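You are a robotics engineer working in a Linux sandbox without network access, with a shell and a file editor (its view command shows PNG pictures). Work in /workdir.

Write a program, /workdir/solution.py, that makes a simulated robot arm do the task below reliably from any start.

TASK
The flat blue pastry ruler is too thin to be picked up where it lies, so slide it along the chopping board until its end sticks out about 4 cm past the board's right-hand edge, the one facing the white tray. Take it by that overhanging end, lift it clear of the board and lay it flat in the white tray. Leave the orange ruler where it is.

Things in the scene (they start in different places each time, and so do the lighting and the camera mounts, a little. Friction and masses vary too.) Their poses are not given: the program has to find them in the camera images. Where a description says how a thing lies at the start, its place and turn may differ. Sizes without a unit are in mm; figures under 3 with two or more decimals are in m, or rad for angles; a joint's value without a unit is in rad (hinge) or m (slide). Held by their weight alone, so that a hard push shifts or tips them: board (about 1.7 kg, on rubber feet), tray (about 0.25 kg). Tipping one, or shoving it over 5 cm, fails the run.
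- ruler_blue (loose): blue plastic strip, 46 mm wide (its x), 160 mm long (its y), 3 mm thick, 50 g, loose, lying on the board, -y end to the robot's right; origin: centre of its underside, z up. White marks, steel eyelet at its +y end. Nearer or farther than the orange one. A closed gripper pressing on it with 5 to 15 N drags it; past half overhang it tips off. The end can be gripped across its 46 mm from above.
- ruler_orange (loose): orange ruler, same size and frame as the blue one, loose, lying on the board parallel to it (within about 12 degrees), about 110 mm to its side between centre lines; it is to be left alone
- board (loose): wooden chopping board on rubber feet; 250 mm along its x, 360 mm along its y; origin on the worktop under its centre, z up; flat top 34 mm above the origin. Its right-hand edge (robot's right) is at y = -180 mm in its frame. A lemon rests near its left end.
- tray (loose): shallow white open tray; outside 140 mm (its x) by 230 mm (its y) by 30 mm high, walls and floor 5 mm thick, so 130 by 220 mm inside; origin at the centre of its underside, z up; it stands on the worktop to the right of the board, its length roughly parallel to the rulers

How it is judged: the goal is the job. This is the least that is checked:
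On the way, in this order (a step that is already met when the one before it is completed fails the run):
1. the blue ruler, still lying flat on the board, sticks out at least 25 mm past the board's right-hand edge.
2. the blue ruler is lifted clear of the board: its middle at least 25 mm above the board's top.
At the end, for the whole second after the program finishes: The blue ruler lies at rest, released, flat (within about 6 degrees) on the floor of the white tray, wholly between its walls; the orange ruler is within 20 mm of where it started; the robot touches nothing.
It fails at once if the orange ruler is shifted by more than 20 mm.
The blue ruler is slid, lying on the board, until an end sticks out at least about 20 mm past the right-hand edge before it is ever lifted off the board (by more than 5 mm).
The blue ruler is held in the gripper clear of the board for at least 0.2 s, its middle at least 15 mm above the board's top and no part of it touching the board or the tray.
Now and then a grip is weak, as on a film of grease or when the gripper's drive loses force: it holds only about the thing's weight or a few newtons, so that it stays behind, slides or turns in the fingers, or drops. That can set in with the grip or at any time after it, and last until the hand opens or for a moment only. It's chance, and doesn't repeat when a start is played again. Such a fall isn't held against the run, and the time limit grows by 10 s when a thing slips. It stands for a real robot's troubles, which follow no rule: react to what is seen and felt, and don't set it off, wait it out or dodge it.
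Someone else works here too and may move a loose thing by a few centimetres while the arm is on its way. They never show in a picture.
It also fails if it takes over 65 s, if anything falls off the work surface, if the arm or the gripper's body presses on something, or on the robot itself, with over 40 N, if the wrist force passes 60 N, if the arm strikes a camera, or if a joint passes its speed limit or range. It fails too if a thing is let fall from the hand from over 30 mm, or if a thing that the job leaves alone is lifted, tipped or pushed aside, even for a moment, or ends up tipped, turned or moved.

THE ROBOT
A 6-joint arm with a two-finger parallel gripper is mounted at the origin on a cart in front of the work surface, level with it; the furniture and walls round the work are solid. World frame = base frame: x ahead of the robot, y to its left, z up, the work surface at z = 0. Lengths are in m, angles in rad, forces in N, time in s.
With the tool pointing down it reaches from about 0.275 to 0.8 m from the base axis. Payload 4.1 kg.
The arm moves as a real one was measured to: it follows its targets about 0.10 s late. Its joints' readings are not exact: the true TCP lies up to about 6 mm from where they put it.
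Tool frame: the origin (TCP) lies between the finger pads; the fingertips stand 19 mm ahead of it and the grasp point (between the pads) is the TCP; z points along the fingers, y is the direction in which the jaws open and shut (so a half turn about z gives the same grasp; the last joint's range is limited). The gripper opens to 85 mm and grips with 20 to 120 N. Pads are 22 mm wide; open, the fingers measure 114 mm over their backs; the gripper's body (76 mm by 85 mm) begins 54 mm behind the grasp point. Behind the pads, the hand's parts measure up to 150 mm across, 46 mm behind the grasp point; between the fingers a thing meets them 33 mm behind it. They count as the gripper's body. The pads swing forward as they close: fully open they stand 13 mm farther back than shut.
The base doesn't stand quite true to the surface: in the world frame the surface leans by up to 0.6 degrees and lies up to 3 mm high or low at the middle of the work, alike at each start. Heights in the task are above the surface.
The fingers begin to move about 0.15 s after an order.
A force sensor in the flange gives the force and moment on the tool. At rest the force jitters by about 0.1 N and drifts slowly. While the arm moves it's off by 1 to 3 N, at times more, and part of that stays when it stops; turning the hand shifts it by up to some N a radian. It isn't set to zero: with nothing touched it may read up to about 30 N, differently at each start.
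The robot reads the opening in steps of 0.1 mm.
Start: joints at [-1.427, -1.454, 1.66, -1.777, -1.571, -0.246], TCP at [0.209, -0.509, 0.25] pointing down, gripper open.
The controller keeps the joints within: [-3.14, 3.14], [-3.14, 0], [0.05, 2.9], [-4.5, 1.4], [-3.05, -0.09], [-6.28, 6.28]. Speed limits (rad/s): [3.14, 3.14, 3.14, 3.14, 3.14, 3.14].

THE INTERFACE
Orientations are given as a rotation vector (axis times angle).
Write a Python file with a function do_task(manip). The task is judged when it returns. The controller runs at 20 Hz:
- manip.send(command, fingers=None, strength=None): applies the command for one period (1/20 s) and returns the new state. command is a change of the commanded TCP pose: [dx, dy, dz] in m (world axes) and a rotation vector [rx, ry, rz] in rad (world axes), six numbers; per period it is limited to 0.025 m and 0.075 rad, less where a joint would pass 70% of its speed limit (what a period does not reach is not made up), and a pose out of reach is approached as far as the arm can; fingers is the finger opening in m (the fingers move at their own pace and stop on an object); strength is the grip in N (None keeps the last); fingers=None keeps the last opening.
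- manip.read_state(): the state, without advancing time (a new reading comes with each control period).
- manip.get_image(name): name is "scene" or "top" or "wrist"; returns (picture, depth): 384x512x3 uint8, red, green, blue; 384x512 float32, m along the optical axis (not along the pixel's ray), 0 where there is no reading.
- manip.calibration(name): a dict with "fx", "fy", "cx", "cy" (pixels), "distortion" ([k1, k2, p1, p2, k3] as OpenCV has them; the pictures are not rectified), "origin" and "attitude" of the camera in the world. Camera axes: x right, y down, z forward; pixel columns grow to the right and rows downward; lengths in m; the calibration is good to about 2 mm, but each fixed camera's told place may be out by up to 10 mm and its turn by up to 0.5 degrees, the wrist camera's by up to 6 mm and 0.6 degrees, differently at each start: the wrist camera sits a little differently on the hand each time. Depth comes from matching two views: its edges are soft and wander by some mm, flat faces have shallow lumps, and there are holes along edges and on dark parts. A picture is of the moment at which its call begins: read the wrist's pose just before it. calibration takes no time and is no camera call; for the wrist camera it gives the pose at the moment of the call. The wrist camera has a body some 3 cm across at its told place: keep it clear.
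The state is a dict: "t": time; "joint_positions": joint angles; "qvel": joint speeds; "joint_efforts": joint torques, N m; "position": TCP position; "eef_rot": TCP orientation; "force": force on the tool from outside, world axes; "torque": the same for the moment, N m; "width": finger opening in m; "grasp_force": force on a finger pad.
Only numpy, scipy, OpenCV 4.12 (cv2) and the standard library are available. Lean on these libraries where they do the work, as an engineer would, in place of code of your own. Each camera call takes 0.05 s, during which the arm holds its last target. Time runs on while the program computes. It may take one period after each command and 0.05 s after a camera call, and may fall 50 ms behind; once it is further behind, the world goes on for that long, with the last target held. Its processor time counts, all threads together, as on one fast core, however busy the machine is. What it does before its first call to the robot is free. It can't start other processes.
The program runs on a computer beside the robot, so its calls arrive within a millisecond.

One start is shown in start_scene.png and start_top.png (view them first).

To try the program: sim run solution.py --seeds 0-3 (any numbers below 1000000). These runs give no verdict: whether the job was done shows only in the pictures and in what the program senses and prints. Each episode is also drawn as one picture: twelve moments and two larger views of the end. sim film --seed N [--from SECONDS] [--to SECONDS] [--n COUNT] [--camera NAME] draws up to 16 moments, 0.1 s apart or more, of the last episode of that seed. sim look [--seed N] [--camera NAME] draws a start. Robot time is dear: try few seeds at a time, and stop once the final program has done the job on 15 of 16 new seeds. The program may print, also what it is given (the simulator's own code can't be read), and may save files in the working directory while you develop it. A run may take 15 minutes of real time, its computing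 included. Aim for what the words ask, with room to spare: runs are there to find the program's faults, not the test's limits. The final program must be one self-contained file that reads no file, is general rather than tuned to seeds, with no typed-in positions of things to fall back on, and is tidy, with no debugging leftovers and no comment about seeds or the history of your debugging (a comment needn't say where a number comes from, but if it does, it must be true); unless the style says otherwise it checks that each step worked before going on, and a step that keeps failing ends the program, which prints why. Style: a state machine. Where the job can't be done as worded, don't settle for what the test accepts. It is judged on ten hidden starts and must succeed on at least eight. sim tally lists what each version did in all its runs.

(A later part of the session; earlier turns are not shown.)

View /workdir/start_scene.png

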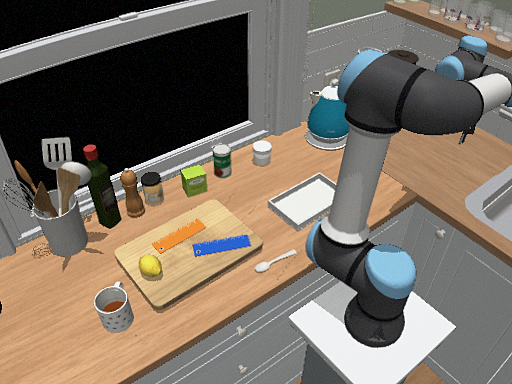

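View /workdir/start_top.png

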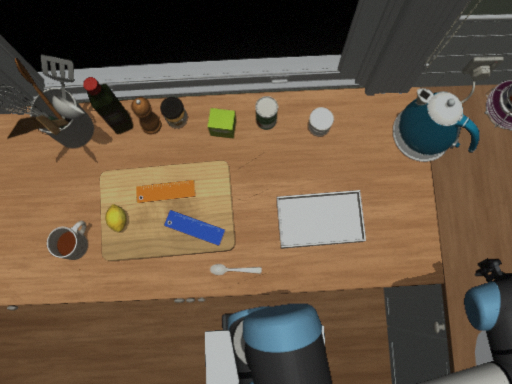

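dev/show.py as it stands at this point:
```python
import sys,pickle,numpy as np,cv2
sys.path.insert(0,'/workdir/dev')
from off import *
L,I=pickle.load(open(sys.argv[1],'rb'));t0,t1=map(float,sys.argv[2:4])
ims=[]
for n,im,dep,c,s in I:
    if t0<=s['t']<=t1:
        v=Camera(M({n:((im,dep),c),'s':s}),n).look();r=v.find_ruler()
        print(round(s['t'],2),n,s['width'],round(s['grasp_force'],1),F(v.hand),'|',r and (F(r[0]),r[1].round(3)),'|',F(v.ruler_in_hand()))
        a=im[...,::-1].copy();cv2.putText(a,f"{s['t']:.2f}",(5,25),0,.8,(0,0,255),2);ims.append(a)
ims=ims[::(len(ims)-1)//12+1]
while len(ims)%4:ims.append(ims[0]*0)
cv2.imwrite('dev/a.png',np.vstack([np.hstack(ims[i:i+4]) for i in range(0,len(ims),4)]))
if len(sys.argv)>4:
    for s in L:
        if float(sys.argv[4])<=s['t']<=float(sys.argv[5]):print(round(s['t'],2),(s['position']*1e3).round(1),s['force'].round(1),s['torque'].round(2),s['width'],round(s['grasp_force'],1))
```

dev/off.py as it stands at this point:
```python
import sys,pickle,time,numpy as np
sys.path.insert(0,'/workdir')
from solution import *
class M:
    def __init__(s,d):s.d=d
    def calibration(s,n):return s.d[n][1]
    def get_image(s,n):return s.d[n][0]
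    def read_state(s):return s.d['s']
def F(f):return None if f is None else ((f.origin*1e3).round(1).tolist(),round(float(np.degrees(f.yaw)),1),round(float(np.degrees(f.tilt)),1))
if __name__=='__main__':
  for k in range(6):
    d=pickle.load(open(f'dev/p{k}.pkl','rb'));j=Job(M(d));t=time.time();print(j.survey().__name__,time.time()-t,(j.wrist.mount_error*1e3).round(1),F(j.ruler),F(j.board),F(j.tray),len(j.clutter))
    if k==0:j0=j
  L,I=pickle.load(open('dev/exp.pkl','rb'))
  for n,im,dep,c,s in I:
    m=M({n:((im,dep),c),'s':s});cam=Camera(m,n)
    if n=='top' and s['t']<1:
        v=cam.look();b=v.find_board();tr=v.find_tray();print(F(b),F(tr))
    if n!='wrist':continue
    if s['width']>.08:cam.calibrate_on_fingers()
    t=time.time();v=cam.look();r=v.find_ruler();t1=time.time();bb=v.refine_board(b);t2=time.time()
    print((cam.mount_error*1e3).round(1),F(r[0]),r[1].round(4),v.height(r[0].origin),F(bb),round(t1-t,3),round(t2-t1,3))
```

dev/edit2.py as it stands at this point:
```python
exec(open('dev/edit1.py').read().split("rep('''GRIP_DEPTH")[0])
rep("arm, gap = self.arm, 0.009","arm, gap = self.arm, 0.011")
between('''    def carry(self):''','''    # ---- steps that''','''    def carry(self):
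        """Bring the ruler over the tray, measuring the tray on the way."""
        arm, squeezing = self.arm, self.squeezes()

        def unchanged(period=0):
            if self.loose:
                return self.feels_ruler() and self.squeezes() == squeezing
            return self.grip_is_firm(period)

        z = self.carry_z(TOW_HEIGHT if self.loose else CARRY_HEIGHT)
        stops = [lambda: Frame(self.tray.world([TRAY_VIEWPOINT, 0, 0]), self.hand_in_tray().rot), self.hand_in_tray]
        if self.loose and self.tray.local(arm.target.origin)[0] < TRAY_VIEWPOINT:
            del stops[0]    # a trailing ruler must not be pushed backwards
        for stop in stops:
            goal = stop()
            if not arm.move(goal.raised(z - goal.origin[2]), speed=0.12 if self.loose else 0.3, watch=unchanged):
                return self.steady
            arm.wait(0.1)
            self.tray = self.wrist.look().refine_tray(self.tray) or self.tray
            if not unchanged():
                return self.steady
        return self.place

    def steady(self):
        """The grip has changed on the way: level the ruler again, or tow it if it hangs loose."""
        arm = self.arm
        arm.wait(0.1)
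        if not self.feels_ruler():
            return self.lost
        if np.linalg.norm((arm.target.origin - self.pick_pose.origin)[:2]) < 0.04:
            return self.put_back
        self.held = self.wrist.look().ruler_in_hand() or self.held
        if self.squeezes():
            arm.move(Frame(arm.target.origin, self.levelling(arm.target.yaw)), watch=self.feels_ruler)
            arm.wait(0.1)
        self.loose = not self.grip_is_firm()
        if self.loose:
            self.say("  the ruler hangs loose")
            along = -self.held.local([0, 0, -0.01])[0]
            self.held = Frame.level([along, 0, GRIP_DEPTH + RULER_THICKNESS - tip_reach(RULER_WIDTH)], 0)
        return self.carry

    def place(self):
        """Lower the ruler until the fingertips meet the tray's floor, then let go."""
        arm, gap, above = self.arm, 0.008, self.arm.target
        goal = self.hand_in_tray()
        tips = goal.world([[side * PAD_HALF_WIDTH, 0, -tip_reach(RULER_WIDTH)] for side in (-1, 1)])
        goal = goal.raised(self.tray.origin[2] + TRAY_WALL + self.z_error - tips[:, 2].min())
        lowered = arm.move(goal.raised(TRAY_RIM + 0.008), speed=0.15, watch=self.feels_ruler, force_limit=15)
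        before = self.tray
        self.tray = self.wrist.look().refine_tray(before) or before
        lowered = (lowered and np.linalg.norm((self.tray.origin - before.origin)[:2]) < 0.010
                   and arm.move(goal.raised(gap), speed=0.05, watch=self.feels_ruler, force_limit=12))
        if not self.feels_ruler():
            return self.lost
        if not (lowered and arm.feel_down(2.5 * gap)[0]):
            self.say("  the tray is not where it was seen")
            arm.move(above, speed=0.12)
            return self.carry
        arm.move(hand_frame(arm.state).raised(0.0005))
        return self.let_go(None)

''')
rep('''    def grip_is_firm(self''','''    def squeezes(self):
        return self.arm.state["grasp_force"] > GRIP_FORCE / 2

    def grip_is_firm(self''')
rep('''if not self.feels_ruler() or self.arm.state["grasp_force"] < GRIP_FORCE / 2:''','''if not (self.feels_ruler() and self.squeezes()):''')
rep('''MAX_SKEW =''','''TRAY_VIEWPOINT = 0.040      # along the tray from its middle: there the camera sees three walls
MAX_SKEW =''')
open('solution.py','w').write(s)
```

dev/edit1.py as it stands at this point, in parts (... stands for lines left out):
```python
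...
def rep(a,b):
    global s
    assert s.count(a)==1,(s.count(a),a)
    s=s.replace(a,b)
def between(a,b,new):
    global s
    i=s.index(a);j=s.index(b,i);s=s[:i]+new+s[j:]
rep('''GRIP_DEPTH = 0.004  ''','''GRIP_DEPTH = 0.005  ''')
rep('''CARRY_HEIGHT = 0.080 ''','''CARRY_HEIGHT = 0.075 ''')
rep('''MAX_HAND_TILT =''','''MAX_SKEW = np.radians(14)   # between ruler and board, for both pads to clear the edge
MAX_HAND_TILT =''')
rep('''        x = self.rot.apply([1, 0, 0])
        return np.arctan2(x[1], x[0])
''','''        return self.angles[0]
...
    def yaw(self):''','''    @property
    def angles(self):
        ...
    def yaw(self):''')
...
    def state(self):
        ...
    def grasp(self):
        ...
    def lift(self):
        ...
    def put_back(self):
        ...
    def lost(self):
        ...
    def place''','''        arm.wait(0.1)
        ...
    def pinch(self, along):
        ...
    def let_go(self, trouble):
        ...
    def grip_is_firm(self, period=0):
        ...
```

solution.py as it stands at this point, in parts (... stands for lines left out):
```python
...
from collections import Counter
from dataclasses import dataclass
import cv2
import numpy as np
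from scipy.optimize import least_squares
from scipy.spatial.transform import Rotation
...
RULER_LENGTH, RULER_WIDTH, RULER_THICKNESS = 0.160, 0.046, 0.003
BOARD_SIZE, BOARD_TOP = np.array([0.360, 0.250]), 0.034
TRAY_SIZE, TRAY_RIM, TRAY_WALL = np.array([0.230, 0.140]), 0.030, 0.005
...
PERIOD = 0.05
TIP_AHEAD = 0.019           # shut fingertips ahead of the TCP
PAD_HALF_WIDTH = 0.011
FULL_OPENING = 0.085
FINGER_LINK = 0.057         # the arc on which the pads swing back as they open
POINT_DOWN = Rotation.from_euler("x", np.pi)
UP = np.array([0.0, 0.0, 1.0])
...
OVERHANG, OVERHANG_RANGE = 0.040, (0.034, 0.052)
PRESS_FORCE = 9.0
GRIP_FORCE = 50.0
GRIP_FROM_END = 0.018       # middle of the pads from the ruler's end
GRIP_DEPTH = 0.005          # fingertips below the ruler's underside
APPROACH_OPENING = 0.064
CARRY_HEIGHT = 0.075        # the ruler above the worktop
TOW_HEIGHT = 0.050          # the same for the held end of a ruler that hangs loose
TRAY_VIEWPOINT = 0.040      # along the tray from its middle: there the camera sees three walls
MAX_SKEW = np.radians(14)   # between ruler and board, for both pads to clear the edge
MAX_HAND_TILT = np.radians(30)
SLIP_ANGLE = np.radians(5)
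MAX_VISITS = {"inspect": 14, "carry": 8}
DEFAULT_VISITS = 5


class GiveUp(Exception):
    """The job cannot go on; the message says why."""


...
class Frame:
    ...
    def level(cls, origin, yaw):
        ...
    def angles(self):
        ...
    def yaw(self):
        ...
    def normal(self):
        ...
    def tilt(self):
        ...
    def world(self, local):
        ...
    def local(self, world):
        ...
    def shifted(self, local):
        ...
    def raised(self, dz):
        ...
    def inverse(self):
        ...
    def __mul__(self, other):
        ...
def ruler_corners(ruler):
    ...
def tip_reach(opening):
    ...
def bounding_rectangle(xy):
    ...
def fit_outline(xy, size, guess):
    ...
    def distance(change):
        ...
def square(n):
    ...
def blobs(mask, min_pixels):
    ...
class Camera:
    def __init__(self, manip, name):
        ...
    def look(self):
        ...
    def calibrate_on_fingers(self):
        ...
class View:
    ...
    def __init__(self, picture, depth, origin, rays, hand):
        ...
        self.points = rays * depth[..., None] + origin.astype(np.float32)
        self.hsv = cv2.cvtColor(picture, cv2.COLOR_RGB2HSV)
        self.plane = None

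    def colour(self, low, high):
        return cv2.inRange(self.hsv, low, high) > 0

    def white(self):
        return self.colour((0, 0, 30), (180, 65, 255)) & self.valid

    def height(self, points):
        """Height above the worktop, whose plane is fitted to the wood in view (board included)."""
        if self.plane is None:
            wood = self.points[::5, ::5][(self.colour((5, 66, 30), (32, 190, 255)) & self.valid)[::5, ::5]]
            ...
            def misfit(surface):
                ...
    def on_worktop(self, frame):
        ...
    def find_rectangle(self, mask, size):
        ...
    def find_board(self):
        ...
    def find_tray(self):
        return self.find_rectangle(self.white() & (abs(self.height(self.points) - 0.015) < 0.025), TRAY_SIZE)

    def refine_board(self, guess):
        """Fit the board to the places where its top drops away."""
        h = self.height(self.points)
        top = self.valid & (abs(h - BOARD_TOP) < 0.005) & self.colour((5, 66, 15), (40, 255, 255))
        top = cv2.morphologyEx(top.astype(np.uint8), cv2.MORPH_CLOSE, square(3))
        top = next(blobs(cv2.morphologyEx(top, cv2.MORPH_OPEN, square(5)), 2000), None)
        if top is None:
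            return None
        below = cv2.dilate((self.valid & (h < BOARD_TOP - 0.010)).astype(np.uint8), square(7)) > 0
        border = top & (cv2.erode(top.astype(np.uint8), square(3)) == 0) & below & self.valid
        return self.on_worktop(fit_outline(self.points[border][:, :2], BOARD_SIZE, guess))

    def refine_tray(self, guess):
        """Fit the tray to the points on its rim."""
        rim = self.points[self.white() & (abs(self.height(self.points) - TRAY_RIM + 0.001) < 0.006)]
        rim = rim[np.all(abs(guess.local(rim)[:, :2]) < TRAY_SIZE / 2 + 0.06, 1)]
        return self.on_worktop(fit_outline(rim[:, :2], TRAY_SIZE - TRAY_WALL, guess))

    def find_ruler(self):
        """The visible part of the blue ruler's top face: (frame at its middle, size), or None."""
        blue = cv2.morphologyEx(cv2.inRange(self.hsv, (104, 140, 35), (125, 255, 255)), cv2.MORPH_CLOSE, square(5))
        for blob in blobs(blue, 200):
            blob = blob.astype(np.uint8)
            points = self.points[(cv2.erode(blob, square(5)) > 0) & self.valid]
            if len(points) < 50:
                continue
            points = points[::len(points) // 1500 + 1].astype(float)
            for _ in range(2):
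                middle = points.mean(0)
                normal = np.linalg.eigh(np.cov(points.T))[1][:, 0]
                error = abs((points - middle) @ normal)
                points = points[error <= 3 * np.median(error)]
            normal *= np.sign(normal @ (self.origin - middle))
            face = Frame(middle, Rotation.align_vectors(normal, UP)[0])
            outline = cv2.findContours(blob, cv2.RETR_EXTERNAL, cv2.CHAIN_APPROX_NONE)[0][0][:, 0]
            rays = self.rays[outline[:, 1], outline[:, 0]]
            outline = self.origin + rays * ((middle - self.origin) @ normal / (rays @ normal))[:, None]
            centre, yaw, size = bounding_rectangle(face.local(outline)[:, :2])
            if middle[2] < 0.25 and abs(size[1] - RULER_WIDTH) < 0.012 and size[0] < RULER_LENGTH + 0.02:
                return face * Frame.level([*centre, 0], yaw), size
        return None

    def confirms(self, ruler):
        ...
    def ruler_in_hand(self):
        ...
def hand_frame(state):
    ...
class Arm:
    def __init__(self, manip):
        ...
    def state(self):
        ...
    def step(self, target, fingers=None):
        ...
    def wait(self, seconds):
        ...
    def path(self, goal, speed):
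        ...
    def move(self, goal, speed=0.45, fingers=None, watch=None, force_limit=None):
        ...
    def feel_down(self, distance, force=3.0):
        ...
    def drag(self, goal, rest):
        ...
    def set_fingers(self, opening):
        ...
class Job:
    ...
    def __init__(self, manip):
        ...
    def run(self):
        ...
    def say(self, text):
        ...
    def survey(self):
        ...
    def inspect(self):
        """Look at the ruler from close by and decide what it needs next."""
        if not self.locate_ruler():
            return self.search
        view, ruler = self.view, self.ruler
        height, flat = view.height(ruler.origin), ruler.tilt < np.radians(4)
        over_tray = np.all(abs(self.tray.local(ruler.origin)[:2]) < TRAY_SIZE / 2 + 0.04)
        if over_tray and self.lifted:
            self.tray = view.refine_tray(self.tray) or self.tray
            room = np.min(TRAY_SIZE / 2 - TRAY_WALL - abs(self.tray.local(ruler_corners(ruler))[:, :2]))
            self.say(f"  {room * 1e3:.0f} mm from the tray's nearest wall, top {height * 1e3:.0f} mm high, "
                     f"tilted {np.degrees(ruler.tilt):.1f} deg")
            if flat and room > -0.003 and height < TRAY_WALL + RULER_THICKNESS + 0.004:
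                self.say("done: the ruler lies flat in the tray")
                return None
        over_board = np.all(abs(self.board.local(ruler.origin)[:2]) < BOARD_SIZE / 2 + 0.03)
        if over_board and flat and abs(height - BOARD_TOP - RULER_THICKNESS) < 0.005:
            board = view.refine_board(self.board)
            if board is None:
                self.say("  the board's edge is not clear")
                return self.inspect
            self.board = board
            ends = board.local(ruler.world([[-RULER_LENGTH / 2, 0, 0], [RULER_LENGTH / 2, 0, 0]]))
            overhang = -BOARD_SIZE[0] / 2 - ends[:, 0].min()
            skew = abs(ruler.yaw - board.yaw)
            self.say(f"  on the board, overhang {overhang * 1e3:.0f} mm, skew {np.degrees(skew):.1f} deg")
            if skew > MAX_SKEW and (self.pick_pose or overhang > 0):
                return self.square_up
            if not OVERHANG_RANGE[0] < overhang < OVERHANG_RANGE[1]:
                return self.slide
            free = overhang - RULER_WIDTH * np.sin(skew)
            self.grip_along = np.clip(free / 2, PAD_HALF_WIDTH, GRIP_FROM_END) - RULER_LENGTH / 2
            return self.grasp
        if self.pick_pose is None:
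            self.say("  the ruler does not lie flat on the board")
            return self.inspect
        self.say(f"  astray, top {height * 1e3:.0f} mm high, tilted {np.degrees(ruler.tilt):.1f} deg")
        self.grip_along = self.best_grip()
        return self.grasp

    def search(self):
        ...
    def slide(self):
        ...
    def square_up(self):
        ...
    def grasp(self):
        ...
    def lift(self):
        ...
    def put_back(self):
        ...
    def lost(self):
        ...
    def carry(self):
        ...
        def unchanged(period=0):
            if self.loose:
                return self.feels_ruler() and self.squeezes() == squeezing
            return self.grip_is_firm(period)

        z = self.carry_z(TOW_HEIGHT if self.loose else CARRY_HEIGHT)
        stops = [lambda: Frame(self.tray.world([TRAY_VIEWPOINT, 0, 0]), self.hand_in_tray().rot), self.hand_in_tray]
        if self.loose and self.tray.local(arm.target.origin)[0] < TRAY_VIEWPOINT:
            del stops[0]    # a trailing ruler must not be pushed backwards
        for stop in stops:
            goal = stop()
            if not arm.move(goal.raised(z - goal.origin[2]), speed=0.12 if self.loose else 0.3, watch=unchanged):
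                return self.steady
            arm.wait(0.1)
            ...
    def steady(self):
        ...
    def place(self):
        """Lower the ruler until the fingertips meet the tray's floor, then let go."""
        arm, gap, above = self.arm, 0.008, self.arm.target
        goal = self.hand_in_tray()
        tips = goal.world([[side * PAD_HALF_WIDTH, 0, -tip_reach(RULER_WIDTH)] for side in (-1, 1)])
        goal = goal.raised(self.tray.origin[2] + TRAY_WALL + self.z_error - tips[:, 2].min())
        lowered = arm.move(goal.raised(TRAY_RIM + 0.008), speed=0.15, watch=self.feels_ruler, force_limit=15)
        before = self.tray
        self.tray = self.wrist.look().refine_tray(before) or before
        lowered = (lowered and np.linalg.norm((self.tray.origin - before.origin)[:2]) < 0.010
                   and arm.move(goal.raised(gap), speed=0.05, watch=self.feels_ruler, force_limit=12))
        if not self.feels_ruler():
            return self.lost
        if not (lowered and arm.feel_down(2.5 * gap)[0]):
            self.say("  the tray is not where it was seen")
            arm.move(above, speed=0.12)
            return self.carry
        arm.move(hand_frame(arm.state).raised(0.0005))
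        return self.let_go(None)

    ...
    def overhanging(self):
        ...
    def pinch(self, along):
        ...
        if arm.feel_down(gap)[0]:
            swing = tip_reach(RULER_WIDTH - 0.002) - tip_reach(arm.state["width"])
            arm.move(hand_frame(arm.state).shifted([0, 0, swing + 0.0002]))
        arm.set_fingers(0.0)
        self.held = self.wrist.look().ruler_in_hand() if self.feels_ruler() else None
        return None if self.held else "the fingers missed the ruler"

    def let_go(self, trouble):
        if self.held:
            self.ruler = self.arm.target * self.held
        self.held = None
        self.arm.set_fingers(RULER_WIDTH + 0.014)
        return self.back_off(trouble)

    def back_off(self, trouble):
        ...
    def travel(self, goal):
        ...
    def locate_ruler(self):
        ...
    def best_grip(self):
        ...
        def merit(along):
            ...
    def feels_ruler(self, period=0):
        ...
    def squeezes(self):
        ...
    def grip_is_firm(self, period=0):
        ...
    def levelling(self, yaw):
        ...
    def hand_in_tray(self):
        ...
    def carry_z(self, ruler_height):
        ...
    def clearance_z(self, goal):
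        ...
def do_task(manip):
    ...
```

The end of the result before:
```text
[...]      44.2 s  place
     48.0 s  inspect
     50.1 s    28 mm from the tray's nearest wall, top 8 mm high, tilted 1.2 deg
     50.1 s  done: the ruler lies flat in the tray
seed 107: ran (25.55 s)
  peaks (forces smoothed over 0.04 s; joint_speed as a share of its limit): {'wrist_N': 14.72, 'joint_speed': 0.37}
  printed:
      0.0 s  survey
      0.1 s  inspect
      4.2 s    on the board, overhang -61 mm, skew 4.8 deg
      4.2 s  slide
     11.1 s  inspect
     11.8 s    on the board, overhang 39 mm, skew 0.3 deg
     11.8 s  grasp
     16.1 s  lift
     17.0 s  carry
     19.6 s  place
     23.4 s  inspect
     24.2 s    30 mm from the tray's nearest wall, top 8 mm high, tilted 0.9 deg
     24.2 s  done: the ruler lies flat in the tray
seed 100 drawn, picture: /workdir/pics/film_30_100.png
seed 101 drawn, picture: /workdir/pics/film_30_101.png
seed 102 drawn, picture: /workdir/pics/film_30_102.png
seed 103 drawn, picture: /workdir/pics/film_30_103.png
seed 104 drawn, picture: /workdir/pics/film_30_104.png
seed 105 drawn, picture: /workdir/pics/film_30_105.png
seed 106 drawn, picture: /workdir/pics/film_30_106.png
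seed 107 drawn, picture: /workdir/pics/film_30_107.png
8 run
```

```bash
cd /workdir; cat solution.py dev/tail.py > dev/rec.py; sim run dev/rec.py --seeds 106 | tee dev/log; f=$(grep -o '/workdir/dev/rec_[0-9]*.pkl' dev/log); python3 dev/show.py $f 3 20 | cut -c1-200
```

View /workdir/dev/a.png

```text
seed 106: ran (28.05 s)
  peaks (forces smoothed over 0.04 s; joint_speed as a share of its limit): {'wrist_N': 14.28, 'joint_speed': 0.31}
  printed:
      0.0 s  survey
      0.1 s  inspect
      3.1 s    on the board, overhang -88 mm, skew 18.8 deg
      3.1 s  slide
     10.8 s  inspect
     12.9 s    on the board, overhang 37 mm, skew 5.7 deg
     12.9 s  grasp
     17.4 s  lift
     18.4 s  carry
     20.8 s  place
     24.6 s  inspect
     26.8 s    29 mm from the tray's nearest wall, top 8 mm high, tilted 1.2 deg
     26.8 s  done: the ruler lies flat in the tray
    mount [-0.0007 -0.0007  0.    ] zerr -0.0011
    /workdir/dev/rec_18649719.pkl
seed 106 drawn, picture: /workdir/pics/film_31_106.png
1 run
3.1 wrist 0.084942 0.0 ([495.3, 147.7, 210.0], 70.4, 0.0) | (([510.8, 187.7, 36.4], 70.6, 1.0), array([0.155, 0.044])) | None
4.7 wrist 0.0 0.0 ([510.3, 188.6, 68.2], 70.6, 0.0) | (([519.9, 211.7, 36.6], 70.9, 1.1), array([0.107, 0.044])) | None
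11.55 wrist 0.078975 0.0 ([508.6, 24.6, 160.0], 89.4, 0.0) | (([511.2, 75.7, 37.1], 83.5, 1.2), array([0.136, 0.044])) | None
12.25 wrist 0.084942 0.0 ([506.0, 36.6, 220.0], 83.5, 0.0) | (([510.6, 71.5, 37.3], 84.1, 1.1), array([0.143, 0.043])) | None
12.9 wrist 0.084942 0.0 ([505.9, 32.5, 270.0], 84.1, 0.0) | (([509.8, 64.8, 37.3], 83.8, 1.2), array([0.155, 0.043])) | None
14.2 wrist 0.063999 0.0 ([502.2, 2.2, 62.3], 83.8, 0.0) | (([509.9, 58.0, 37.2], 83.9, 1.1), array([0.142, 0.045])) | ([65.1, -1.6, -25.3], 0.1, 1.1)
17.4 wrist 0.043875 50.2 ([502.3, 2.2, 45.9], 83.8, 0.0) | (([509.3, 54.7, 37.6], 83.1, 0.4), array([0.135, 0.045])) | ([65.3, -1.4, -8.3], -0.7, 0.4)
17.5 wrist 0.043875 50.3 ([502.3, 2.2, 45.9], 83.8, 0.0) | (([509.3, 54.7, 37.5], 83.1, 0.6), array([0.135, 0.045])) | ([65.3, -1.4, -8.4], -0.7, 0.5)
17.7 wrist 0.043758 50.8 ([502.0, 2.3, 51.1], 83.8, 0.1) | (([509.1, 55.2, 41.8], 83.1, 1.3), array([0.136, 0.045])) | ([65.3, -1.4, -9.6], -0.7, 1.3)
17.9 wrist 0.043758 50.8 ([502.1, 2.2, 66.0], 83.8, 0.0) | (([509.2, 55.2, 56.7], 83.1, 1.4), array([0.136, 0.045])) | ([65.3, -1.4, -9.6], -0.7, 1.5)
18.1 wrist 0.043758 50.8 ([502.3, 2.2, 79.7], 83.8, 0.0) | (([509.3, 55.2, 70.5], 83.0, 1.4), array([0.136, 0.045])) | ([65.4, -1.5, -9.5], -0.7, 1.4)
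18.35 wrist 0.043758 50.8 ([502.2, 2.2, 83.1], 83.8, 0.0) | (([509.3, 55.1, 73.8], 83.1, 1.4), array([0.136, 0.045])) | ([65.3, -1.4, -9.6], -0.7, 1.4)
18.45 wrist 0.043758 50.8 ([502.2, 2.1, 83.1], 83.8, 0.0) | (([509.2, 55.1, 73.8], 83.1, 1.4), array([0.136, 0.045])) | ([65.3, -1.4, -9.6], -0.7, 1.4)
18.65 wrist 0.043758 50.8 ([500.0, -6.4, 83.1], 83.6, 0.0) | (([507.1, 46.6, 73.8], 82.9, 1.4), array([0.136, 0.045])) | ([65.4, -1.4, -9.5], -0.7, 1.4)
18.85 wrist 0.043758 50.8 ([493.0, -34.0, 83.1], 83.1, 0.0) | (([500.7, 18.9, 73.8], 82.4, 1.4), array([0.136, 0.045])) | ([65.5, -1.4, -9.6], -0.7, 1.4)
19.05 wrist 0.043758 50.8 ([483.0, -73.2, 83.1], 82.3, 0.0) | (([491.4, -20.0, 73.8], 81.5, 1.4), array([0.135, 0.045])) | ([66.3, -1.3, -9.6], -0.8, 1.4)
19.25 wrist 0.043758 50.8 ([472.3, -114.6, 83.1], 81.4, 0.0) | (([481.7, -61.5, 73.8], 80.8, 1.4), array([0.135, 0.045])) | ([66.4, -1.5, -9.6], -0.6, 1.4)
19.45 wrist 0.043758 50.8 ([463.5, -148.7, 83.1], 80.7, 0.0) | (([473.4, -95.7, 73.8], 80.0, 1.3), array([0.135, 0.045])) | ([66.3, -1.4, -9.6], -0.7, 1.3)
19.7 wrist 0.043758 50.8 ([458.6, -167.4, 83.1], 80.3, 0.0) | (([468.8, -114.7, 73.8], 79.5, 1.3), array([0.136, 0.045])) | ([65.7, -1.3, -9.6], -0.8, 1.3)
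19.75 wrist 0.043758 50.8 ([458.5, -167.8, 83.1], 80.3, 0.0) | (([468.6, -115.2, 73.8], 79.5, 1.3), array([0.136, 0.045])) | ([65.7, -1.3, -9.6], -0.8, 1.3)
19.85 wrist 0.043758 50.8 ([458.4, -168.0, 83.1], 80.3, 0.0) | (([468.6, -115.4, 73.8], 79.5, 1.4), array([0.136, 0.045])) | ([65.7, -1.3, -9.6], -0.8, 1.4)
```

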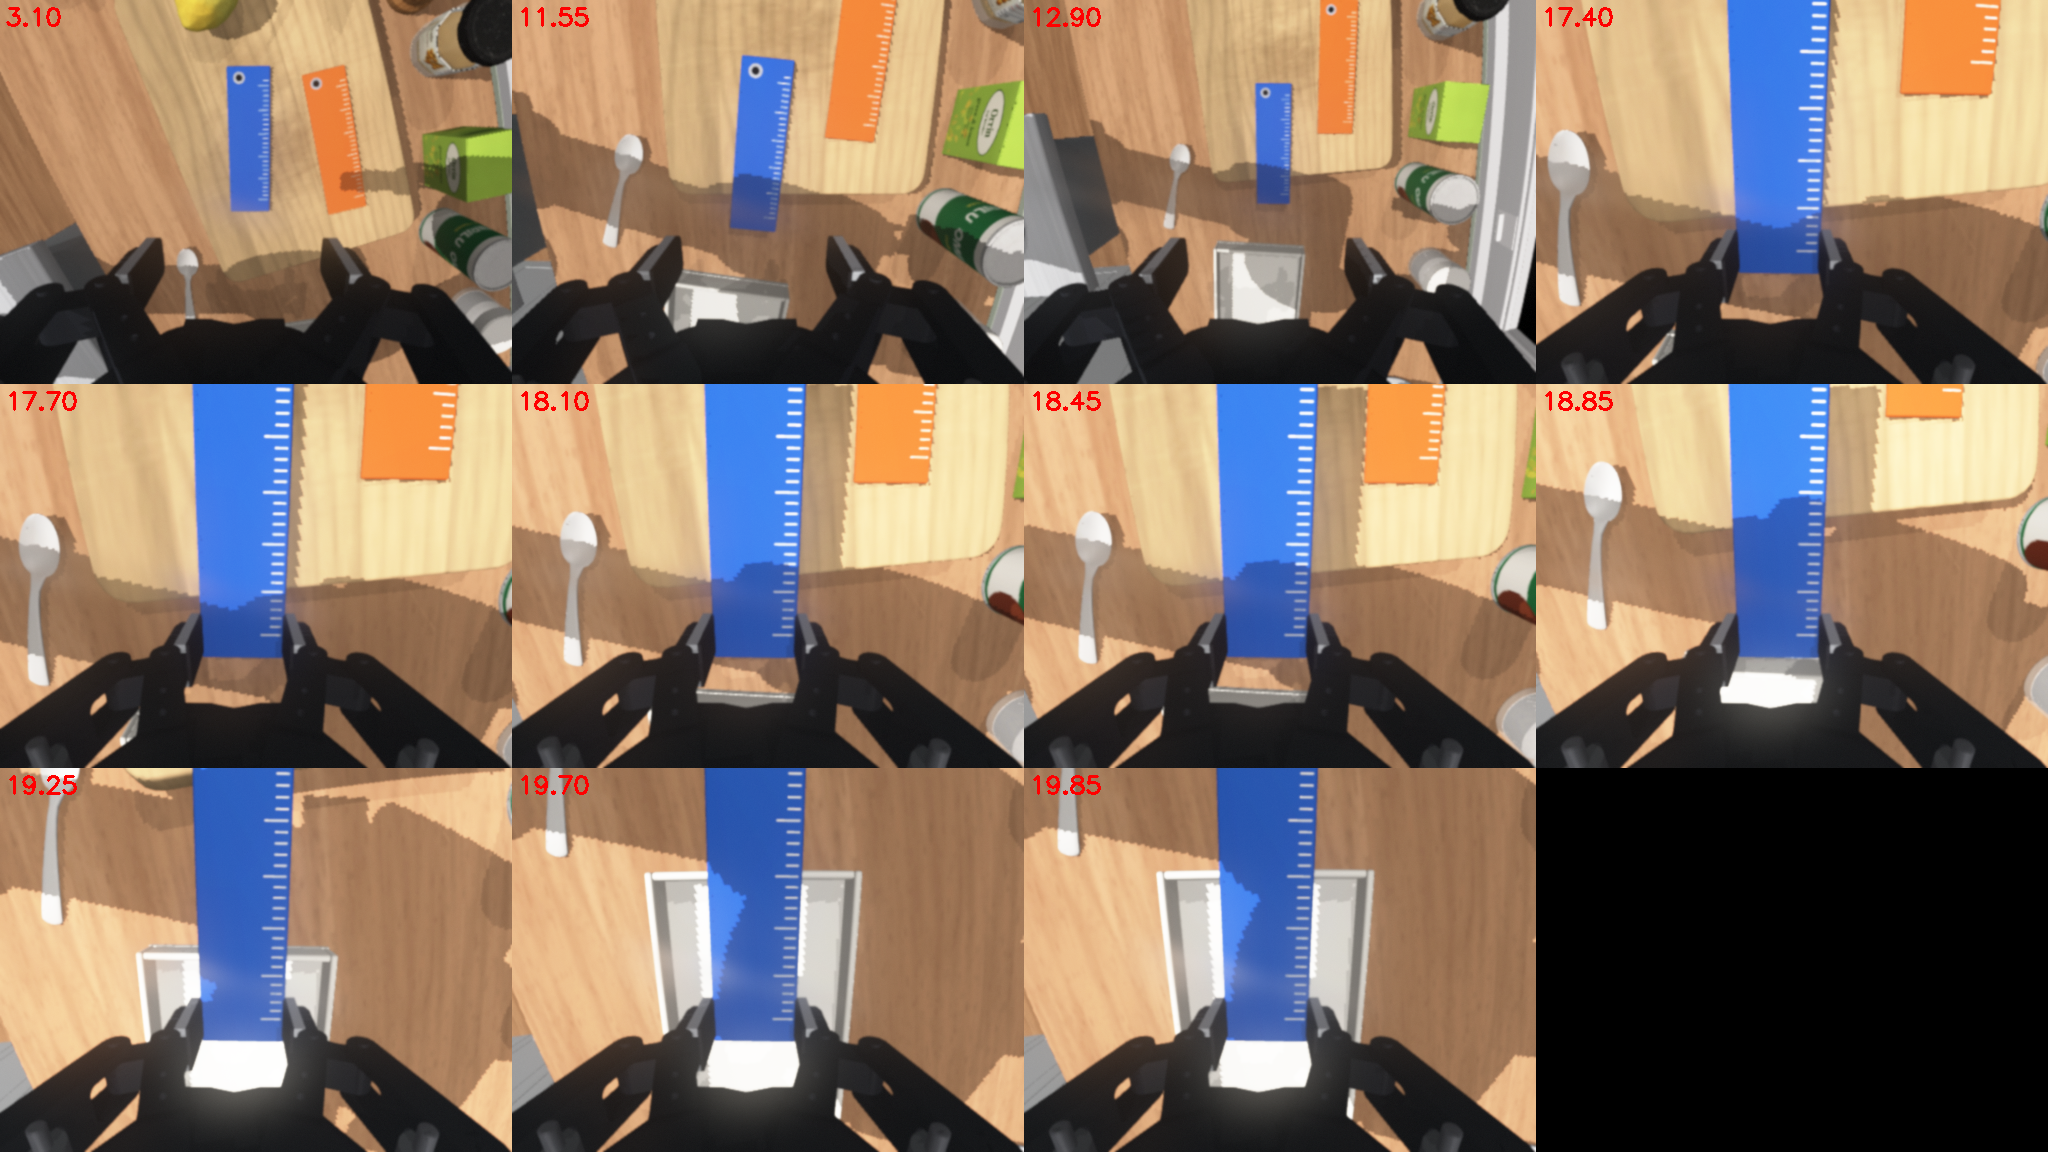

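```bash
cd /workdir; cat > dev/edit3.py <<'E'
exec(open('dev/edit1.py').read().split("rep('''GRIP_DEPTH")[0])
rep("(104, 140, 35), (125, 255, 255)","(104, 75, 35), (130, 255, 255)")
rep('''    def white(self):
        return self.colour((0, 0, 30), (180, 65, 255)) & self.valid''','''    def white(self, saturation=65):
        return self.colour((0, 0, 30), (180, saturation, 255)) & self.valid''')
rep('''        return self.find_rectangle(self.white() & (abs(self.height(self.points) - 0.015) < 0.025), TRAY_SIZE)''',
'''        low = abs(self.height(self.points) - TRAY_RIM / 2) < 0.025
        trays = (self.find_rectangle(self.white(saturation) & low, TRAY_SIZE) for saturation in (65, 45, 30, 85))
        return next(filter(None, trays), None)''')
rep("self.colour((5, 66, 15), (40, 255, 255))","self.colour((5, 30, 15), (40, 255, 255))")
rep('''    def refine_tray(self, guess):
        """Fit the tray to the points on its rim."""''','''    def refine_tray(self, guess, board):
        """Fit the tray to the points on its rim, leaving out the board, which can look white too."""''')
rep('''        return self.on_worktop(fit_outline(rim[''','''        rim = rim[np.any(abs(board.local(rim)[:, :2]) > BOARD_SIZE / 2 + 0.008, 1)]
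        return self.on_worktop(fit_outline(rim[''')
s=s.replace("refine_tray(self.tray)","refine_tray(self.tray, self.board)").replace("refine_tray(before)","refine_tray(before, self.board)")
rep('''{"inspect": 14, "carry": 8}
DEFAULT_VISITS = 5''','''{"inspect": 16, "carry": 8}
DEFAULT_VISITS = 6''')
# ruler pinched but not seen between the pads, or hand never closed
rep('''    def let_go(self, trouble):
        if self.held:''','''    def let_go(self, trouble):
        """Open the fingers a little and leave."""
        if self.held:''')
open('solution.py','w').write(s)
E
python3 dev/edit3.py
cat > dev/all.py <<'E'
import glob,sys
sys.path.insert(0,'/workdir/dev')
from off import *
cams={}
def view(rec):
    n,im,dep,c,s=rec;m=M({n:((im,dep),c),'s':s})
    if n not in cams:cams[n]=Camera(m,n)
    cams[n].manip=m;return cams[n].look()
for f in sorted(glob.glob('dev/rec_*.pkl')):
    L,I=pickle.load(open(f,'rb'));v=view(I[1]);b,t,r=v.find_board(),v.find_tray(),v.find_ruler()
    out=[];held=[];bs=[];ts=[]
    for rec in I[2:]:
        v=view(rec);s=rec[4];x=v.find_ruler()
        if s['width']>.065:
            out.append(None if x is None else tuple((x[1]*1e3).round().astype(int).tolist()))
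            if x and abs(b.local(x[0].origin)[0])<.18:
                bb=v.refine_board(b);bs.append(bb and np.r_[bb.origin[:2]*1e3,np.degrees(bb.yaw)].round(1).tolist())
        elif s['grasp_force']>40:
            h=v.ruler_in_hand();held.append(np.nan if h is None else h.origin[0]*1e3)
            if abs(t.local(v.hand.origin)[0])<.07:
                tt=v.refine_tray(t,b);t=tt or t;ts.append(tt and (tt.origin[:2]*1e3).round().astype(int).tolist())
    print(f[-12:],(r[1]*1e3).round(),out,np.round([np.min(held),np.max(held)]),'\n    ',bs[:3],ts[::3],ts[-1:])
E
python3 dev/all.py
```

```text
17208982.pkl [159.  45.] [(157, 45), (160, 45), (158, 45)] [60. 61.] 
     [[512.0, 108.9, 97.5], [510.1, 109.0, 97.5]] [[556, -240], [556, -241], [555, -239]] [[555, -239]]
17223390.pkl [158.  46.] [(157, 46), (159, 46), (159, 45)] [59. 59.] 
     [[498.6, 188.6, 82.3], [497.6, 190.8, 82.9]] [[507, -297], [507, -297], [505, -299]] [[506, -293]]
17265170.pkl [158.  44.] [(156, 44), (159, 46), (159, 47), (159, 46), (159, 46), (159, 46), (159, 46)] [58. 58.] 
     [[498.2, 103.9, 83.6], [495.5, 109.8, 83.2], [494.9, 110.5, 84.5]] [] []
17560174.pkl [158.  44.] [(157, 44), (159, 47), (160, 46), (158, 45)] [-7. 59.] 
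     [[494.1, 104.2, 83.1], [495.5, 109.9, 83.2]] [[430, -298], [430, -298]] [[430, -298]]
17560324.pkl [159.  46.] [(158, 45), (157, 45), (157, 45)] [ 2. 64.] 
     [[553.3, 107.6, 92.0], [551.6, 107.3, 91.7]] [[473, -299], [473, -299]] [[473, -299]]
17638232.pkl [159.  45.] [(160, 45), (160, 46), (159, 45), (158, 45)] [12. 68.] 
     [[464.5, 260.2, 86.2], [463.0, 261.4, 86.2]] [[554, -230], [555, -231]] [[554, -231]]
17652362.pkl [157.  46.] [(157, 44), (158, 45), (158, 44), (157, 45), (157, 45)] [ 5. 65.] 
     [[546.1, 124.5, 83.8], [544.1, 124.1, 83.5], [544.0, 124.4, 83.6]] [[476, -339], [475, -340]] [[475, -340]]
17782612.pkl [159.  45.] [(160, 45), (160, 46), (159, 46), (159, 45)] [ 5. 67.] 
     [[464.5, 260.2, 86.2], [463.0, 261.4, 86.2]] [[554, -230], [555, -232]] [[555, -232]]
17842192.pkl [159.  46.] [(158, 45), (157, 45), (158, 45)] [63. 64.] 
     [[553.3, 107.6, 92.0], [551.6, 107.3, 91.7]] [] []
17926991.pkl [158.  44.] [(157, 44), (159, 47), (159, 46), (159, 46), (157, 45)] [-5. 58.] 
     [[494.1, 104.2, 83.1], [495.5, 109.9, 83.2], [492.3, 111.3, 82.9]] [[431, -297], [429, -297], [430, -298], [430, -296]] [[430, -296]]
18006306.pkl [159.  45.] [(160, 45), (160, 46), (159, 46), (159, 45)] [ 6. 67.] 
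     [[464.5, 260.2, 86.2], [463.0, 261.4, 86.2]] [[554, -230], [554, -232]] [[554, -232]]
18174006.pkl [159.  45.] [(160, 45), (160, 46), (159, 46), (159, 47), (159, 46), (158, 45)] [ 6. 68.] 
     [[464.5, 260.2, 86.2], [462.8, 261.4, 86.2], [463.1, 261.0, 86.4]] [[554, -230], [554, -231], [554, -232]] [[555, -232]]
18238223.pkl [159.  46.] [(158, 45), (157, 45), (157, 45)] [ 1. 64.] 
     [[553.3, 107.6, 92.0], [552.3, 107.2, 91.4]] [[474, -299], [473, -299], [472, -299]] [[472, -299]]
18299726.pkl [159.  45.] [(160, 45), (160, 46), (159, 46), (159, 45)] [ 1. 67.] 
     [[464.5, 260.2, 86.2], [462.8, 261.4, 86.2]] [[554, -230], [554, -231], [555, -231]] [[554, -231]]
18363639.pkl [159.  46.] [(158, 45), (157, 45), (158, 45)] [50. 64.] 
     [[553.3, 107.6, 92.0], [552.3, 107.2, 91.4]] [[473, -301], [473, -301], [471, -301], [471, -300]] [[471, -300]]
18649719.pkl [160.  49.] [(158, 45), (159, 45), (158, 45), (159, 45), (157, 45), (157, 45), (158, 45)] [65. 65.] 
     [[550.0, 203.2, 89.4], [548.2, 202.4, 89.5], [548.4, 202.0, 89.2]] [[452, -203], [452, -203], [451, -201], [452, -201]] [[452, -201]]
```

```bash
cd /workdir; sim run solution.py --seeds 200-207 | grep -vE ' s  (survey|inspect|slide|grasp|lift|carry|place)$|printed'
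```

```text
seed 200: ran (26.25 s)
  peaks (forces smoothed over 0.04 s; joint_speed as a share of its limit): {'wrist_N': 14.31, 'joint_speed': 0.33}
      3.8 s    on the board, overhang -65 mm, skew 17.0 deg
     11.1 s    on the board, overhang 37 mm, skew 5.5 deg
     24.9 s    29 mm from the tray's nearest wall, top 8 mm high, tilted 1.2 deg
     24.9 s  done: the ruler lies flat in the tray
seed 201: ran (30.6 s)
  peaks (forces smoothed over 0.04 s; joint_speed as a share of its limit): {'wrist_N': 13.31, 'joint_speed': 0.27}
      3.5 s    on the board, overhang -37 mm, skew 1.7 deg
     10.2 s    on the board, overhang 39 mm, skew 0.4 deg
     14.6 s  put_back
     15.2 s    the grip gave way; the ruler is put back
     16.4 s    on the board, overhang 39 mm, skew 1.1 deg
     29.3 s    29 mm from the tray's nearest wall, top 8 mm high, tilted 1.3 deg
     29.3 s  done: the ruler lies flat in the tray
seed 202: ran (25.15 s)
  peaks (forces smoothed over 0.04 s; joint_speed as a share of its limit): {'wrist_N': 17.7, 'joint_speed': 0.36}
      4.3 s    on the board, overhang -8 mm, skew 2.3 deg
     10.8 s    on the board, overhang 38 mm, skew 0.5 deg
     23.9 s    28 mm from the tray's nearest wall, top 8 mm high, tilted 1.2 deg
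     23.9 s  done: the ruler lies flat in the tray
seed 203: ran (27.95 s)
  peaks (forces smoothed over 0.04 s; joint_speed as a share of its limit): {'wrist_N': 18.13, 'joint_speed': 0.38}; upsets: ['tray was moved 23 mm at 20.2 s']
      4.3 s    on the board, overhang -185 mm, skew 10.3 deg
     14.4 s    on the board, overhang 43 mm, skew 0.5 deg
     26.6 s    29 mm from the tray's nearest wall, top 8 mm high, tilted 1.0 deg
     26.6 s  done: the ruler lies flat in the tray
seed 204: ran (24.45 s)
  peaks (forces smoothed over 0.04 s; joint_speed as a share of its limit): {'wrist_N': 13.93, 'joint_speed': 0.34}
      3.4 s    on the board, overhang -45 mm, skew 2.8 deg
      9.8 s    on the board, overhang 39 mm, skew 0.2 deg
     23.1 s    29 mm from the tray's nearest wall, top 8 mm high, tilted 1.5 deg
     23.1 s  done: the ruler lies flat in the tray
seed 205: ran (32.85 s)
  peaks (forces smoothed over 0.04 s; joint_speed as a share of its limit): {'wrist_N': 15.63, 'joint_speed': 0.25}; upsets: ['tray was moved 21 mm at 10.8 s']
      3.5 s    on the board, overhang -145 mm, skew 0.2 deg
     13.3 s    on the board, overhang 43 mm, skew 0.1 deg
     18.1 s  put_back
     18.1 s  lost
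     18.6 s    the ruler has dropped
     19.7 s    on the board, overhang 45 mm, skew 0.7 deg
     31.6 s    29 mm from the tray's nearest wall, top 8 mm high, tilted 1.4 deg
     31.6 s  done: the ruler lies flat in the tray
seed 206: ran (23.95 s)
  peaks (forces smoothed over 0.04 s; joint_speed as a share of its limit): {'wrist_N': 13.33, 'joint_speed': 0.3}; upsets: ['tray was moved 22 mm at 16.3 s']
      3.1 s    on the board, overhang -67 mm, skew 18.0 deg
     10.4 s    on the board, overhang 38 mm, skew 7.6 deg
     22.6 s    29 mm from the tray's nearest wall, top 8 mm high, tilted 1.4 deg
     22.6 s  done: the ruler lies flat in the tray
seed 207: ran (27.1 s)
  peaks (forces smoothed over 0.04 s; joint_speed as a share of its limit): {'wrist_N': 14.59, 'joint_speed': 0.35}; upsets: ['tray was moved 16 mm at 13.7 s']
      4.5 s    on the board, overhang -100 mm, skew 14.9 deg
     13.3 s    on the board, overhang 43 mm, skew 2.1 deg
     25.8 s    29 mm from the tray's nearest wall, top 8 mm high, tilted 1.1 deg
     25.8 s  done: the ruler lies flat in the tray
seed 200 drawn, picture: /workdir/pics/film_39_200.png
seed 201 drawn, picture: /workdir/pics/film_39_201.png
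seed 202 drawn, picture: /workdir/pics/film_39_202.png
seed 203 drawn, picture: /workdir/pics/film_39_203.png
seed 204 drawn, picture: /workdir/pics/film_39_204.png
seed 205 drawn, picture: /workdir/pics/film_39_205.png
seed 206 drawn, picture: /workdir/pics/film_39_206.png
seed 207 drawn, picture: /workdir/pics/film_39_207.png
8 run
```

```bash
cd /workdir; sim run solution.py --seeds 208-215 | grep -vE ' s  (survey|inspect|slide|grasp|lift|carry|place)$|printed|drawn'; sim tally | tail -4
python3 - <<'E'
import cv2,glob,numpy as np
ims=[]
for s in range(200,216):
    a=cv2.imread(sorted(glob.glob(f'/workdir/pics/film_*_{s}.png'))[-1])[675:]
    ims.append(cv2.resize(a,None,fx=.55,fy=.55,interpolation=cv2.INTER_AREA))
ims+= [ims[0]*0]*2
cv2.imwrite('/workdir/dev/a.png',np.vstack([np.hstack(ims[i:i+3]) for i in range(0,18,3)]))
E
```

View /workdir/dev/a.png

```text
seed 208: ran (25.55 s)
  peaks (forces smoothed over 0.04 s; joint_speed as a share of its limit): {'wrist_N': 13.95, 'joint_speed': 0.23}
      4.0 s    on the board, overhang -77 mm, skew 22.8 deg
     12.6 s    on the board, overhang 35 mm, skew 8.8 deg
     24.2 s    29 mm from the tray's nearest wall, top 8 mm high, tilted 1.2 deg
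     24.2 s  done: the ruler lies flat in the tray
seed 209: ran (27.15 s)
  peaks (forces smoothed over 0.04 s; joint_speed as a share of its limit): {'wrist_N': 14.24, 'joint_speed': 0.36}
      4.0 s    on the board, overhang -105 mm, skew 5.2 deg
     12.8 s    on the board, overhang 42 mm, skew 1.1 deg
     25.9 s    29 mm from the tray's nearest wall, top 8 mm high, tilted 1.1 deg
     25.9 s  done: the ruler lies flat in the tray
seed 210: ran (28.8 s)
  peaks (forces smoothed over 0.04 s; joint_speed as a share of its limit): {'wrist_N': 12.68, 'joint_speed': 0.33}; upsets: ['tray was moved 23 mm at 20.7 s']
      4.2 s    on the board, overhang -109 mm, skew 0.1 deg
     13.8 s    on the board, overhang 44 mm, skew 0.1 deg
     27.5 s    30 mm from the tray's nearest wall, top 8 mm high, tilted 0.8 deg
     27.5 s  done: the ruler lies flat in the tray
seed 211: ran (26.15 s)
  peaks (forces smoothed over 0.04 s; joint_speed as a share of its limit): {'wrist_N': 14.78, 'joint_speed': 0.26}; upsets: ['tray was moved 22 mm at 18.2 s']
      3.5 s    on the board, overhang -102 mm, skew 1.7 deg
     12.2 s    on the board, overhang 38 mm, skew 1.2 deg
     24.9 s    29 mm from the tray's nearest wall, top 8 mm high, tilted 1.3 deg
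     24.9 s  done: the ruler lies flat in the tray
seed 212: ran (25.7 s)
  peaks (forces smoothed over 0.04 s; joint_speed as a share of its limit): {'wrist_N': 13.74, 'joint_speed': 0.36}
      4.5 s    on the board, overhang -48 mm, skew 10.8 deg
     12.2 s    on the board, overhang 38 mm, skew 0.5 deg
     24.4 s    30 mm from the tray's nearest wall, top 8 mm high, tilted 1.8 deg
     24.4 s  done: the ruler lies flat in the tray
seed 213: ran (25.9 s)
  peaks (forces smoothed over 0.04 s; joint_speed as a share of its limit): {'wrist_N': 13.58, 'joint_speed': 0.36}
      4.4 s    on the board, overhang -25 mm, skew 7.7 deg
     11.5 s    on the board, overhang 38 mm, skew 0.6 deg
     24.6 s    30 mm from the tray's nearest wall, top 8 mm high, tilted 0.9 deg
     24.6 s  done: the ruler lies flat in the tray
seed 214: ran (25.05 s)
  peaks (forces smoothed over 0.04 s; joint_speed as a share of its limit): {'wrist_N': 14.77, 'joint_speed': 0.29}; upsets: ['tray was moved 24 mm at 1.8 s']
      3.6 s    on the board, overhang -92 mm, skew 1.5 deg
     11.8 s    on the board, overhang 38 mm, skew 0.4 deg
     23.8 s    28 mm from the tray's nearest wall, top 8 mm high, tilted 1.8 deg
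     23.8 s  done: the ruler lies flat in the tray
seed 215: ran (23.95 s)
  peaks (forces smoothed over 0.04 s; joint_speed as a share of its limit): {'wrist_N': 16.63, 'joint_speed': 0.25}; upsets: ['tray was moved 25 mm at 11.0 s']
      3.3 s    on the board, overhang -63 mm, skew 17.6 deg
     10.7 s    on the board, overhang 37 mm, skew 2.3 deg
     22.6 s    29 mm from the tray's nearest wall, top 8 mm high, tilted 1.8 deg
     22.6 s  done: the ruler lies flat in the tray
8 run
version 13, dev/i2.py: 1 runs, on seeds 3; peak wrist force 13 N, highest fall 1 mm, largest shift of a thing to be left alone 0 mm
version 14, solution.py: 8 runs, on seeds 100-107; peak wrist force 15 N, highest fall 3 mm, largest shift of a thing to be left alone 0 mm
version 15, dev/rec.py: 1 runs, on seeds 106; peak wrist force 14 N, highest fall 1 mm, largest shift of a thing to be left alone 0 mm
version 16, solution.py as it stands: 16 runs, on seeds 200-215; peak wrist force 18 N, highest fall 2 mm, largest shift of a thing to be left alone 0 mm
```

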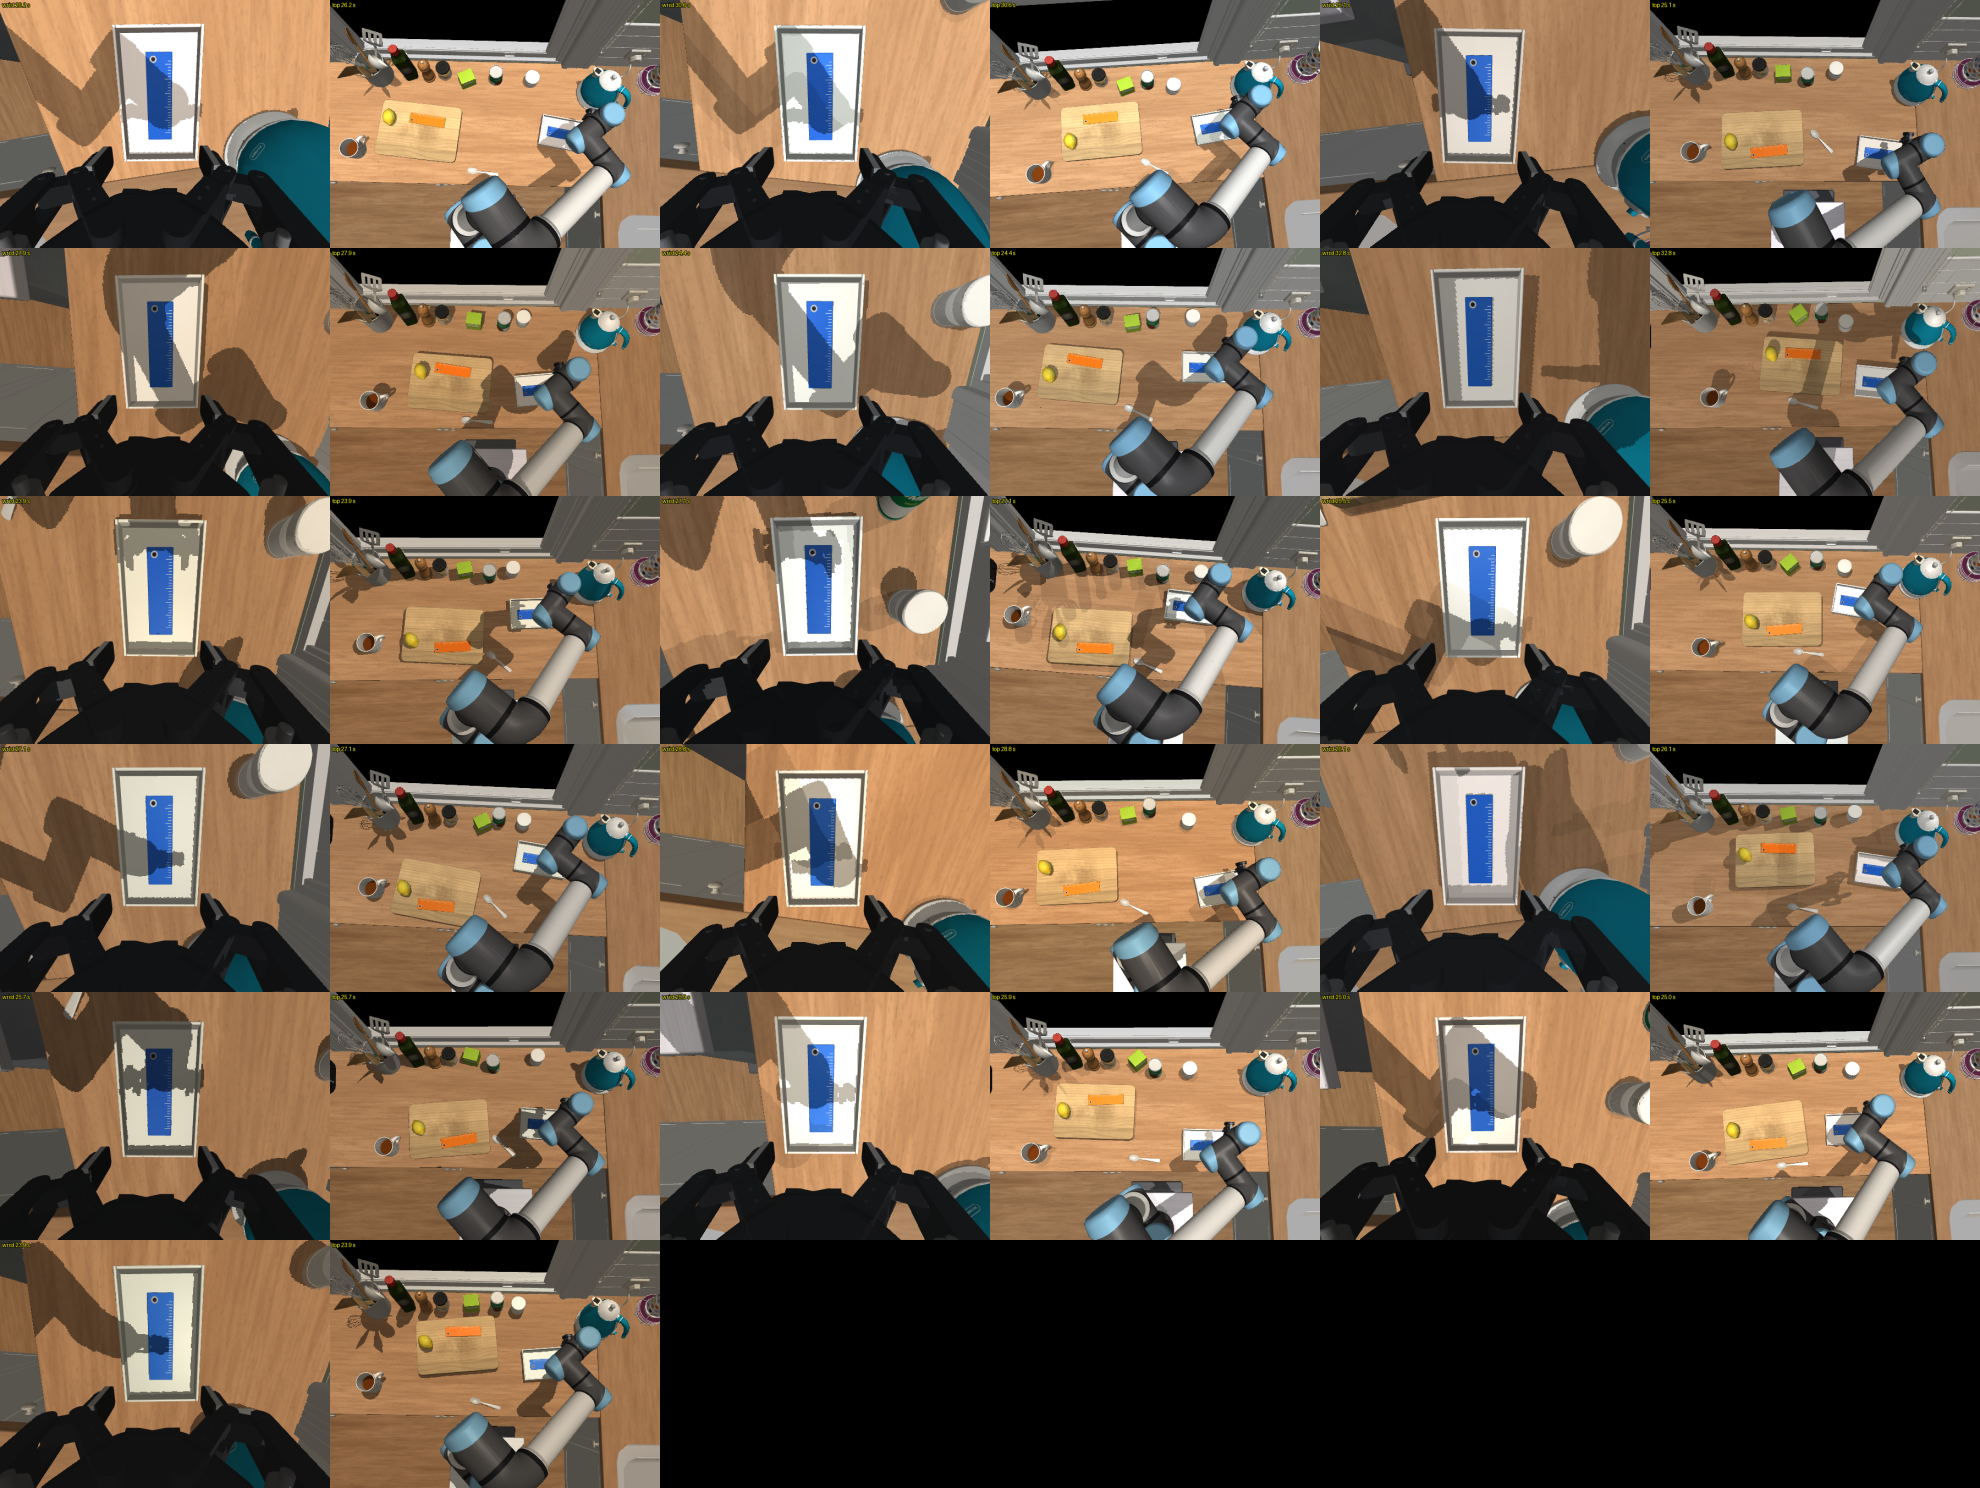

